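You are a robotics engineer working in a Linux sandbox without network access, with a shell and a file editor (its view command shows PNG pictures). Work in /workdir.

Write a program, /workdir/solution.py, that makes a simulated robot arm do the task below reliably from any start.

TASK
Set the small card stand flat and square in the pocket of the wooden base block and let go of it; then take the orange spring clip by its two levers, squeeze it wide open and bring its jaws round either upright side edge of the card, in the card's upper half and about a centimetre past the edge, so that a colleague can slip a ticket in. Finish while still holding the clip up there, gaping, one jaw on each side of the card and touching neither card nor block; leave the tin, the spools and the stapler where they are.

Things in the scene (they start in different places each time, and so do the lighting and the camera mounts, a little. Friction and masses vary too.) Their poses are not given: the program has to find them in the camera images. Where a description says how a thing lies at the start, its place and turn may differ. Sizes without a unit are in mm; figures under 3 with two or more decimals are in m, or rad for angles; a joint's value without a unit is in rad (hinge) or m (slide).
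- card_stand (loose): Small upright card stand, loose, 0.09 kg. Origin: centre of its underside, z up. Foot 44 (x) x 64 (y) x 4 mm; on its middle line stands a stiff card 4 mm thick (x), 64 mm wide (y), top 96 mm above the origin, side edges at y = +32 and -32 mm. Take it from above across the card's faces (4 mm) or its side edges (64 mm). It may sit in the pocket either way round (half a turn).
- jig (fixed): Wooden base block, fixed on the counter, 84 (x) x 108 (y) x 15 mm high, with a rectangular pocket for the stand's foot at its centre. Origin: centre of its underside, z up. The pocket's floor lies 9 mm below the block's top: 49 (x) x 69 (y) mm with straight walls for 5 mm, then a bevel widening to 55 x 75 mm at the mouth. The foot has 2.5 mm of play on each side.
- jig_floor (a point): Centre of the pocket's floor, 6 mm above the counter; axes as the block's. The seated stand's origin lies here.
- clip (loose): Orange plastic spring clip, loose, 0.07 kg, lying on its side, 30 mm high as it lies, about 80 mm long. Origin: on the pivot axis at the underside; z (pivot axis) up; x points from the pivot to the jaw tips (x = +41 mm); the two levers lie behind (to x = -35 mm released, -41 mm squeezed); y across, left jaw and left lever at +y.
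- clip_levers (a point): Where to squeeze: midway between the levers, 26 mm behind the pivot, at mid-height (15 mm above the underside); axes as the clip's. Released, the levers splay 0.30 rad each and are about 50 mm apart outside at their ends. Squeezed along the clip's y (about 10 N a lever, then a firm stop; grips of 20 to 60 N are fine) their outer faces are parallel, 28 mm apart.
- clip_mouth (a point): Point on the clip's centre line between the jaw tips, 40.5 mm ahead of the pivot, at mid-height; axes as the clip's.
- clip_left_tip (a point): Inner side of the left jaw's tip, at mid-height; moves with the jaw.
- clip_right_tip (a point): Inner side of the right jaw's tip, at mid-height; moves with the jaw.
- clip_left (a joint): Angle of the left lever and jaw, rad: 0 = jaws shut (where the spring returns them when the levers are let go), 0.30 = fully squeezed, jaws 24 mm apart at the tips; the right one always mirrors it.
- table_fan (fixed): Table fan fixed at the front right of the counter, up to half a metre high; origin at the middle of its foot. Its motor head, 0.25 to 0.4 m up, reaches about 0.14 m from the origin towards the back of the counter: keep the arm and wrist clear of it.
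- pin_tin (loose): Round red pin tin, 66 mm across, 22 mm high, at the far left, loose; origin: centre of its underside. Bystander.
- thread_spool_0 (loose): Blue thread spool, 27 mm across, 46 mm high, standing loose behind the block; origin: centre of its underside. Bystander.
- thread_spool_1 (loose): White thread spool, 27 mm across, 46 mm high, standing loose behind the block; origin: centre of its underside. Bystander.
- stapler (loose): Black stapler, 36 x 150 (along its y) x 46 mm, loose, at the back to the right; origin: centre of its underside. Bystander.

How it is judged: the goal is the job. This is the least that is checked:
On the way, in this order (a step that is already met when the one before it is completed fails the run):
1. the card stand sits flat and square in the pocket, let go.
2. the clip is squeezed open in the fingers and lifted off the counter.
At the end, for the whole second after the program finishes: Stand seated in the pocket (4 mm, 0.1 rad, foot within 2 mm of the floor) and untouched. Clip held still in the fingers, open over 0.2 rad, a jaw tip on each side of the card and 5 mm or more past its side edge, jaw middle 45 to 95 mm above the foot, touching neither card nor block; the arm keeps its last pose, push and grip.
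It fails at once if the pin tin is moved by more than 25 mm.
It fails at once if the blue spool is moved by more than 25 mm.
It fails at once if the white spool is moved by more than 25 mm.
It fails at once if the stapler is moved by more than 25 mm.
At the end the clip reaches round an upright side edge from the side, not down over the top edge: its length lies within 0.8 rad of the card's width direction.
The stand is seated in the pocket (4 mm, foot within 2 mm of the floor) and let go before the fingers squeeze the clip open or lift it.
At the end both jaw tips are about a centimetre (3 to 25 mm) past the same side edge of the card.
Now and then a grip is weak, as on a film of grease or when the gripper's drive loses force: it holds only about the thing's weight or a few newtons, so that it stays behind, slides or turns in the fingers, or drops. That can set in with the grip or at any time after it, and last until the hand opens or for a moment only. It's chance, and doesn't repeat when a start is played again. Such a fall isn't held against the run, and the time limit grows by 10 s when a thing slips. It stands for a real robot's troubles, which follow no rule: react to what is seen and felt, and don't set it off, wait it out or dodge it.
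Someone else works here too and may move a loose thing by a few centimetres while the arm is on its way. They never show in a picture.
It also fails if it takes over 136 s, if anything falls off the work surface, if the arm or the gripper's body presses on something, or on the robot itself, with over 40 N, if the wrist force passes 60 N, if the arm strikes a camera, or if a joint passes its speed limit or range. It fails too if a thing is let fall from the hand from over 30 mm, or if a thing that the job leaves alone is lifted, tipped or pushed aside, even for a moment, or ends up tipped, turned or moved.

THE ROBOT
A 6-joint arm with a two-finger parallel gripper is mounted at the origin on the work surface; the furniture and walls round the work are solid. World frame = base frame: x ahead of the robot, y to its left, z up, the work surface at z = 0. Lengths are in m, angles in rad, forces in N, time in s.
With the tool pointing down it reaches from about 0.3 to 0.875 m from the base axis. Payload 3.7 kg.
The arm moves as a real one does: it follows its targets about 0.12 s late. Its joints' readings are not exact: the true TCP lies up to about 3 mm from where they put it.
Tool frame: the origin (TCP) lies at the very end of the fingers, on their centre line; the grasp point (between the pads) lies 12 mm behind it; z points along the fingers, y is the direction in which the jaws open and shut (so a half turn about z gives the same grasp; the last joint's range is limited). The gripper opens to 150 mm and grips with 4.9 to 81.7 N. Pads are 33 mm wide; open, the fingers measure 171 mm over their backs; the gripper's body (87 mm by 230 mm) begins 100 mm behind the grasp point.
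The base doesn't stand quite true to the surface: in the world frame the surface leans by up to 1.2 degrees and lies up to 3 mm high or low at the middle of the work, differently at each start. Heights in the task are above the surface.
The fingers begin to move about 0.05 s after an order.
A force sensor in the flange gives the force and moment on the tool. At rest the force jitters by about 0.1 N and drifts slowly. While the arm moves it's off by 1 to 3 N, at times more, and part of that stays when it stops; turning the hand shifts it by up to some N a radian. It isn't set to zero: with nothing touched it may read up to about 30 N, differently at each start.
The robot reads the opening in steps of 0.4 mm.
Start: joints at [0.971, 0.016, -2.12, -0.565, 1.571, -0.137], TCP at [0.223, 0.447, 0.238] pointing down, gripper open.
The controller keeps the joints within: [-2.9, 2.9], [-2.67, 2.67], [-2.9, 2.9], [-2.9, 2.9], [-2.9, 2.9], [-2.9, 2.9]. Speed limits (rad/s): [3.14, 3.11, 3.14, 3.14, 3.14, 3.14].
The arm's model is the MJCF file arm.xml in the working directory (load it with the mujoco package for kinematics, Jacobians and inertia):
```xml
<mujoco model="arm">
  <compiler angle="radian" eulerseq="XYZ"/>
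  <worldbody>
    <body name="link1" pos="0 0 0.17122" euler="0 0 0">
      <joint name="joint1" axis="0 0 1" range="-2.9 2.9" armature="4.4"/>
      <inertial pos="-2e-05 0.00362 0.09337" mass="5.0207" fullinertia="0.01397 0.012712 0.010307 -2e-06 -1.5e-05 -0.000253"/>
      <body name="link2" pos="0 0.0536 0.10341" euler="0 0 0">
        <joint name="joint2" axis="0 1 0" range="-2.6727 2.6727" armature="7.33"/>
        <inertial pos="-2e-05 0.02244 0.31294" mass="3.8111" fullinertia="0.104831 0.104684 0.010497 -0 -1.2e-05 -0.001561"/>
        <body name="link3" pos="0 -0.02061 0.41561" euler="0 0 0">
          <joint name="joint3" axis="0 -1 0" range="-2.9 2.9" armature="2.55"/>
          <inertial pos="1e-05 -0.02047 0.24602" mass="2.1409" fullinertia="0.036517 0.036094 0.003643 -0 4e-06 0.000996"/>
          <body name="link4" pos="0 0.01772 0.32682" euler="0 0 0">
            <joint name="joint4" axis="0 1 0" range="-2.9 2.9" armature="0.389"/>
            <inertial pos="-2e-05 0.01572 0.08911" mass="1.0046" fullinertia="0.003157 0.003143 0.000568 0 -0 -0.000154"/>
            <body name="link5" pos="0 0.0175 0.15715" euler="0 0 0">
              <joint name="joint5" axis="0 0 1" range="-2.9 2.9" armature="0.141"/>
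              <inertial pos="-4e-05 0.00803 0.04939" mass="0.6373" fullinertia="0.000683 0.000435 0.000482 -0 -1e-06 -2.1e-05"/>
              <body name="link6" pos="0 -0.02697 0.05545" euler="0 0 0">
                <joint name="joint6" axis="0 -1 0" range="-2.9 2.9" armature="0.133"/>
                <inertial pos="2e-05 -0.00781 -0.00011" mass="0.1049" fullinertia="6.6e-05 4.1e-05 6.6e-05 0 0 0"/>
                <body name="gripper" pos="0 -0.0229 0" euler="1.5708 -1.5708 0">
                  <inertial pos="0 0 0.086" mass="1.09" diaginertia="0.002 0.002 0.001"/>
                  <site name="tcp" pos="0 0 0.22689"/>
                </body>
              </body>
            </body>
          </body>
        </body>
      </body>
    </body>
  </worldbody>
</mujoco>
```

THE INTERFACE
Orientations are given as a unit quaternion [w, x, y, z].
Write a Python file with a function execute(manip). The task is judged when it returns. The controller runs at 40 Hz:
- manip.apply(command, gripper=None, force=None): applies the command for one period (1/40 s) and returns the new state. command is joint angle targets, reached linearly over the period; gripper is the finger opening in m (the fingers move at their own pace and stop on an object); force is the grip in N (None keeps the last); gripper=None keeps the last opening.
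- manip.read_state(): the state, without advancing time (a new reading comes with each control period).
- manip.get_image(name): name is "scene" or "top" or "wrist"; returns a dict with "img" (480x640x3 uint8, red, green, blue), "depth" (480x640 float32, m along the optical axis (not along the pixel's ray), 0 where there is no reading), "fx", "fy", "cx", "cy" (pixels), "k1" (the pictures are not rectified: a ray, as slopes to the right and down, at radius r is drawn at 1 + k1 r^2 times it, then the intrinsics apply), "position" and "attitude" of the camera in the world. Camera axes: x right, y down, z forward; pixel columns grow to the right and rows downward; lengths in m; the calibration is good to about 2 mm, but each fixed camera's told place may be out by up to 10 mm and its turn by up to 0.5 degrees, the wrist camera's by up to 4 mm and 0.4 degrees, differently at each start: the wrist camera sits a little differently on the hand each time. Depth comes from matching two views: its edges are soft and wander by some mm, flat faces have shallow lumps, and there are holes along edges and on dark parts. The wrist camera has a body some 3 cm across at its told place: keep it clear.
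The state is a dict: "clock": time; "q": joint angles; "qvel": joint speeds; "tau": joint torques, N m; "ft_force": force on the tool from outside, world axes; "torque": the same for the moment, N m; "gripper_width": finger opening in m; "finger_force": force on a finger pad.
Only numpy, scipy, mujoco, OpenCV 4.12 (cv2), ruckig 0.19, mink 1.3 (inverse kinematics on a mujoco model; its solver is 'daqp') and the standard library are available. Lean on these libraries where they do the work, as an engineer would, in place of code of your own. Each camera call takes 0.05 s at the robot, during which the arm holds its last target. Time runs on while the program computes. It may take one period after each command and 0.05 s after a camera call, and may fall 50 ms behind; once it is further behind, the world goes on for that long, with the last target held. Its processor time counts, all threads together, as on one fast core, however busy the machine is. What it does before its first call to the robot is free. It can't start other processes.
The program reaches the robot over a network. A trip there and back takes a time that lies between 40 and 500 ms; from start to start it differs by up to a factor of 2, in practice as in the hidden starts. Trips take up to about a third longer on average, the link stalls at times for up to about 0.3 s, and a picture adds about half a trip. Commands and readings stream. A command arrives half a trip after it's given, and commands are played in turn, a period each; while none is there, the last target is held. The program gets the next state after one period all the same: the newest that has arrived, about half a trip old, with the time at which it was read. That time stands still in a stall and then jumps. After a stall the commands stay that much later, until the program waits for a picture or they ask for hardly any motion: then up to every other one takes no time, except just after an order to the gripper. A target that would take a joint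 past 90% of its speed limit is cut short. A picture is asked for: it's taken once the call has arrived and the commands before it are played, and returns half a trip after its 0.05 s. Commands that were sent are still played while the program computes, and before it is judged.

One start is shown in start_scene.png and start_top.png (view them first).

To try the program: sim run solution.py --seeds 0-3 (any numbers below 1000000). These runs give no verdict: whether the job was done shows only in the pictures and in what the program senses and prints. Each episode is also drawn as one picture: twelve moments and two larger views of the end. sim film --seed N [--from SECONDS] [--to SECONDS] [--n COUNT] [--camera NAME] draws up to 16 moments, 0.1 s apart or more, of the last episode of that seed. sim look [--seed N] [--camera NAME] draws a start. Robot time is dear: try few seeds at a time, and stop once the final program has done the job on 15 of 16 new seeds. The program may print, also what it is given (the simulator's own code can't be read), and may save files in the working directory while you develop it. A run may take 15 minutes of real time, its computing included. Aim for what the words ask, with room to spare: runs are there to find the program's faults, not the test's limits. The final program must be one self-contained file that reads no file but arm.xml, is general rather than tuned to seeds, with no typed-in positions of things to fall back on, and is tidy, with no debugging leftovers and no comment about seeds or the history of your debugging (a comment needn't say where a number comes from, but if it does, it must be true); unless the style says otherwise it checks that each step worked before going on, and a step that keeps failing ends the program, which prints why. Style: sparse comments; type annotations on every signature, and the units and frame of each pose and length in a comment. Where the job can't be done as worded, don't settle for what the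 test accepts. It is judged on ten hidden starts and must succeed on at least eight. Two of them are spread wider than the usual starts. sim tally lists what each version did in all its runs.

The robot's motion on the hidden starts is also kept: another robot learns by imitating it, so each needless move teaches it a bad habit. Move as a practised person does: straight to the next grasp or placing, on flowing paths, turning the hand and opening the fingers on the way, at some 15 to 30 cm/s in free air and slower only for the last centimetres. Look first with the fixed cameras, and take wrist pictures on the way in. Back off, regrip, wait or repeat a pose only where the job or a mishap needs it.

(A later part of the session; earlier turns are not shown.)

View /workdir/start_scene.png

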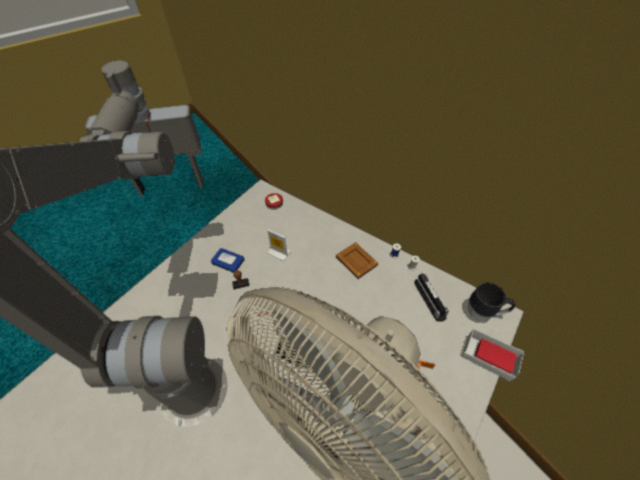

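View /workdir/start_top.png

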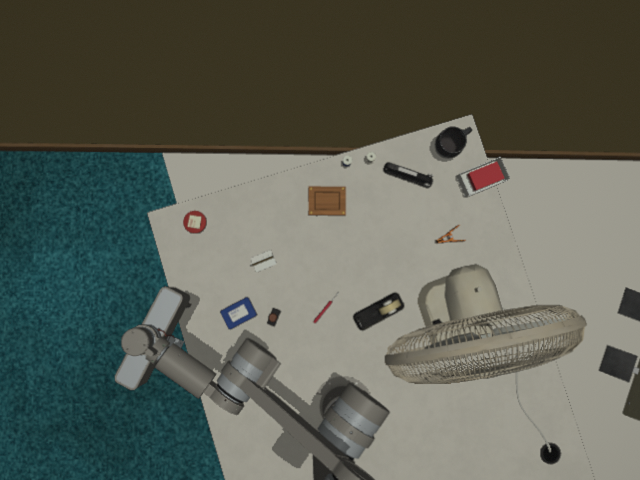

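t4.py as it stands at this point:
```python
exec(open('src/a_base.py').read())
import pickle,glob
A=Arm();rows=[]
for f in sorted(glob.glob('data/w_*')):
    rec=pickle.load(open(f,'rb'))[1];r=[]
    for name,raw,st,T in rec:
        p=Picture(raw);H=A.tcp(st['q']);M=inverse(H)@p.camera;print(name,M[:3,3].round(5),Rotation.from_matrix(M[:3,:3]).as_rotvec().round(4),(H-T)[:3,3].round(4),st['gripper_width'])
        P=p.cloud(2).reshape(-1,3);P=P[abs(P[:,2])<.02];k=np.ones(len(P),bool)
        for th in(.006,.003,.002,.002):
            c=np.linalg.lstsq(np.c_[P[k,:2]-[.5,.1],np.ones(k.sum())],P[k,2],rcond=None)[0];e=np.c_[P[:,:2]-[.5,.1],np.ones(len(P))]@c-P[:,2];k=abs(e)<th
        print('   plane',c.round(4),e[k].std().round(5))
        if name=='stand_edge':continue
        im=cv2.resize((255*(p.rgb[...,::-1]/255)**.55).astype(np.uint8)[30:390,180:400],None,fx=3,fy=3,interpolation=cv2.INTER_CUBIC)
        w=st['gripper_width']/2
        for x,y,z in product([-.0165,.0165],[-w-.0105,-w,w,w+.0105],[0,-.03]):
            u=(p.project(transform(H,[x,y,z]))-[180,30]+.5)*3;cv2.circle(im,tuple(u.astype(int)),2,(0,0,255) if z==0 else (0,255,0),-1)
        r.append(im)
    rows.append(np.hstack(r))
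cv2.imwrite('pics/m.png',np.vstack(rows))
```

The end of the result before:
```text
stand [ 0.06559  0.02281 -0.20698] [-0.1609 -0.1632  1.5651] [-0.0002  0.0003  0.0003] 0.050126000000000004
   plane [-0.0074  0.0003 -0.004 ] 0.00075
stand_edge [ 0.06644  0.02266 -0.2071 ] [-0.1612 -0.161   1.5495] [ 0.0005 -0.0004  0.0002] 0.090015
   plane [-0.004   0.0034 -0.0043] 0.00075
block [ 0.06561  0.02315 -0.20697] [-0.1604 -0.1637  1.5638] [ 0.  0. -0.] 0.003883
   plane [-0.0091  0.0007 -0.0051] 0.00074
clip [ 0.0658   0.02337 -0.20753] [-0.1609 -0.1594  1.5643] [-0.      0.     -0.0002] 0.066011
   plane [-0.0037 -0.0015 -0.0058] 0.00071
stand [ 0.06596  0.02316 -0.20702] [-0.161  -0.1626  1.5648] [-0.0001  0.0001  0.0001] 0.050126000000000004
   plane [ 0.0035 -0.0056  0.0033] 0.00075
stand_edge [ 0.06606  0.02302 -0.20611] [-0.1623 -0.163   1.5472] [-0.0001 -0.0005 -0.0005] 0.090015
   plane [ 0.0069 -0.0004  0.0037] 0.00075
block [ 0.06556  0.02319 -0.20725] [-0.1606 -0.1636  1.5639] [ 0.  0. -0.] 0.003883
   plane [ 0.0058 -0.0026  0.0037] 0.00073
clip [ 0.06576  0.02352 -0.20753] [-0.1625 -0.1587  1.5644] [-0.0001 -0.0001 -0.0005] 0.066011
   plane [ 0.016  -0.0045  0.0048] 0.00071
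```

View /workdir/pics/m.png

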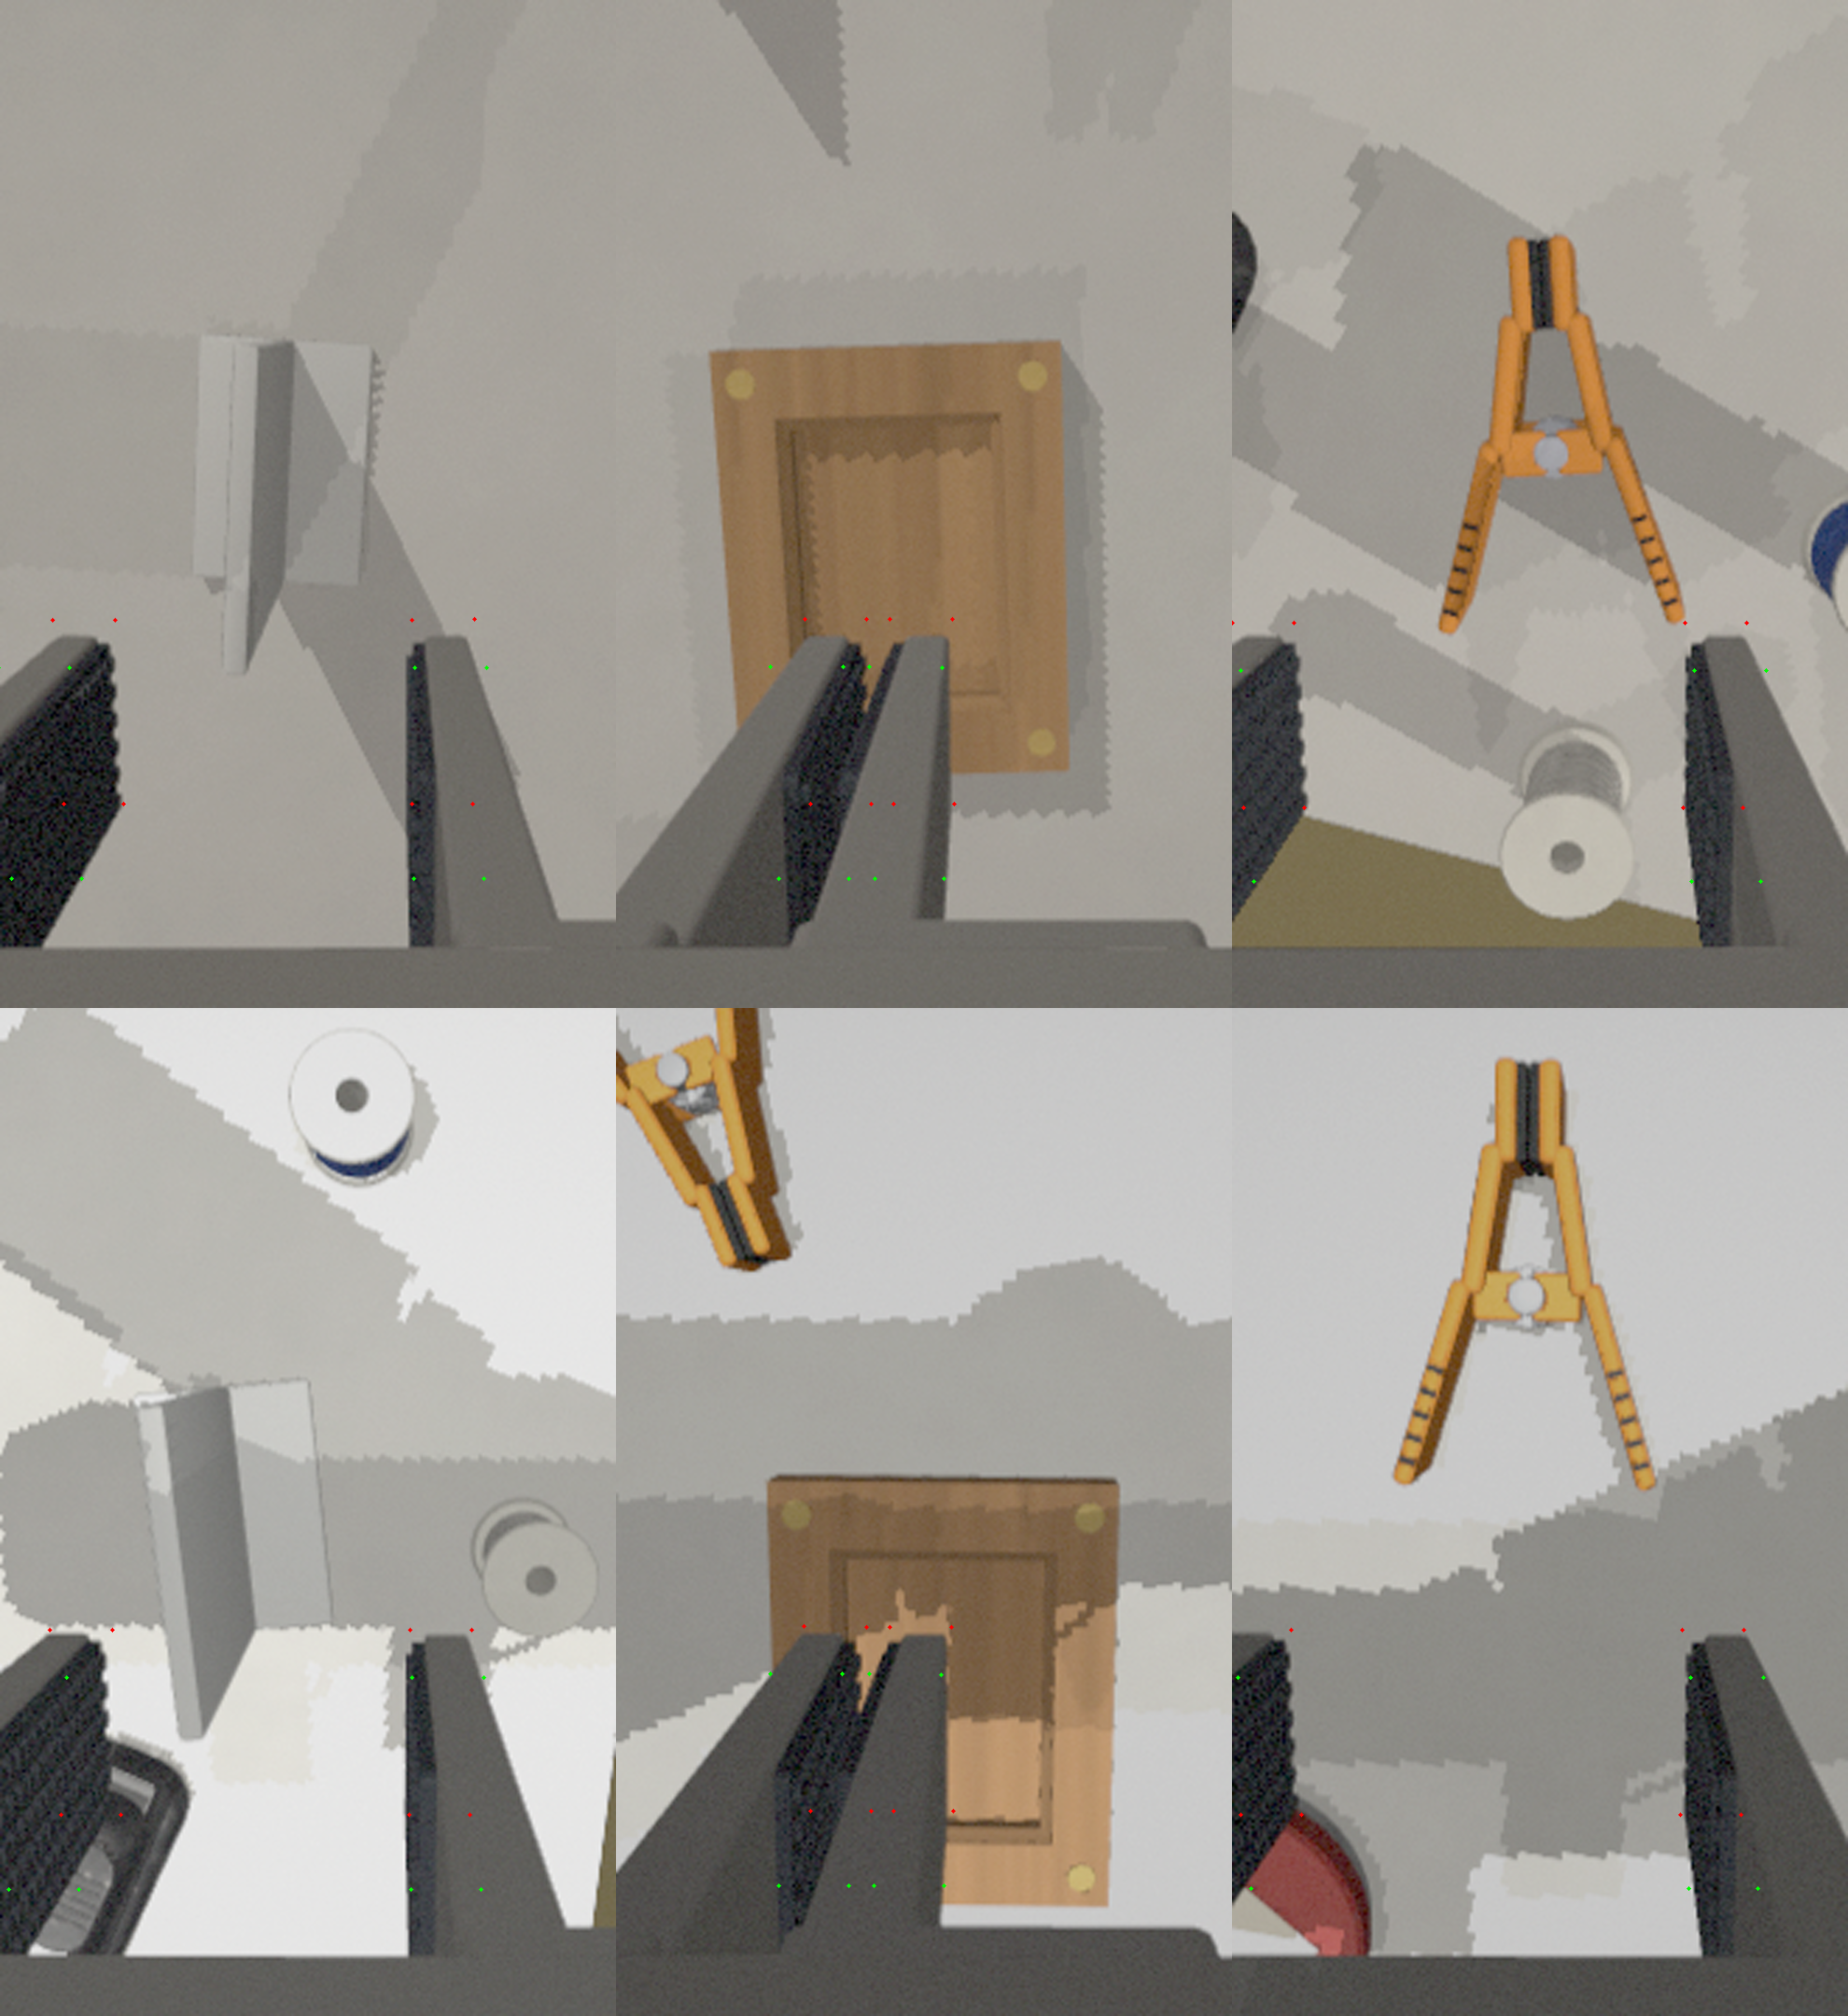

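```bash
cd /workdir; cat > t5.py <<'E'
exec(open('src/a_base.py').read())
import pickle,glob
A=Arm();out=[]
for f,h in zip(sorted(glob.glob('data/w_*')),(-.0062,.0048)):
    _,rec,B,C,S=pickle.load(open(f,'rb'));name,raw,st,T=rec[3];p=Picture(raw)
    # pivot & tip pixels
    P=p.cloud()
    def hit(uv,z):
        d=p.camera[:3,:3]@np.r_[(np.array(uv)-p.centre)/p.focal,1];return p.camera[:3,3]+d*(z-p.camera[2,3])/d[2]
    piv,tip=([(1552,454),(1540,240)],[(1526,1296-1008),(1528,1060-1008)])[len(out)]
    cv=lambda u:(np.array(u)*1980/1848-[1320,0])/3-.5+[180,30]
    a,b=hit(cv(piv),h+.03),hit(cv(tip),h+.03);F=pose(a,np.arctan2(*(b-a)[1::-1]))
    x,y=np.meshgrid(np.arange(.05,-.05,-.0001),np.arange(.035,-.035,-.0001),indexing='ij')
    im=sample(p.rgb,p.project(transform(F,np.stack([x,y,0*x],-1))))[...,::-1].copy()
    for i in range(0,1000,50): im[i]=im[i]*(.5 if i%100==0 else .8)
    for j in range(0,700,50): im[:,j]=im[:,j]*(.5 if j%100==50 else .8)
    out.append(im)
    for r in (rec[2],rec[3]):
        rgb=r[1]['img'].astype(float);rgb/=np.median(rgb[:250].reshape(-1,3),0);c=(rgb[...,0]-rgb[...,2])/rgb.sum(-1);print(np.percentile(c[60:250,250:370][c[60:250,250:370]>.15],[10,30,50,70,90]))
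cv2.imwrite('pics/m.png',np.hstack(out))
o=[]
for f in sorted(glob.glob('data/p_*')):
    d=pickle.load(open(f,'rb'));p=Picture(d['wrist']);H=A.tcp(d['s']['q'])
    im=(255*(p.rgb[...,::-1]/255)**.55).astype(np.uint8);r=[]
    for u0,sg in((60,-1),(405,1)):
        c=cv2.resize(im[240:350,u0:u0+70],None,fx=4,fy=4,interpolation=cv2.INTER_CUBIC)
        for x,y in product([-.015,.015],[.075,.085]):
            u=(p.project(transform(H,[x,sg*y,0]))-[u0,240]+.5)*4;cv2.circle(c,tuple(u.astype(int)),2,(0,0,255),-1)
        r.append(c)
    o.append(np.hstack(r))
cv2.imwrite('pics/m2.png',np.vstack([np.hstack(o[i:i+3]) for i in range(0,12,3)]))
E
python t5.py
```

View /workdir/pics/m.png

View /workdir/pics/m2.png

```text
[0.27096774 0.28092953 0.28847189 0.29727415 0.31065637]
[0.33726194 0.49983601 0.51693711 0.53193126 0.55952915]
[0.27635102 0.29050414 0.30067517 0.31332782 0.33564829]
[0.35891509 0.40740461 0.43924851 0.48201243 0.55674529]
/workdir/t5.py:19: RuntimeWarning: invalid value encountered in divide
  rgb=r[1]['img'].astype(float);rgb/=np.median(rgb[:250].reshape(-1,3),0);c=(rgb[...,0]-rgb[...,2])/rgb.sum(-1);print(np.percentile(c[60:250,250:370][c[60:250,250:370]>.15],[10,30,50,70,90]))
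```

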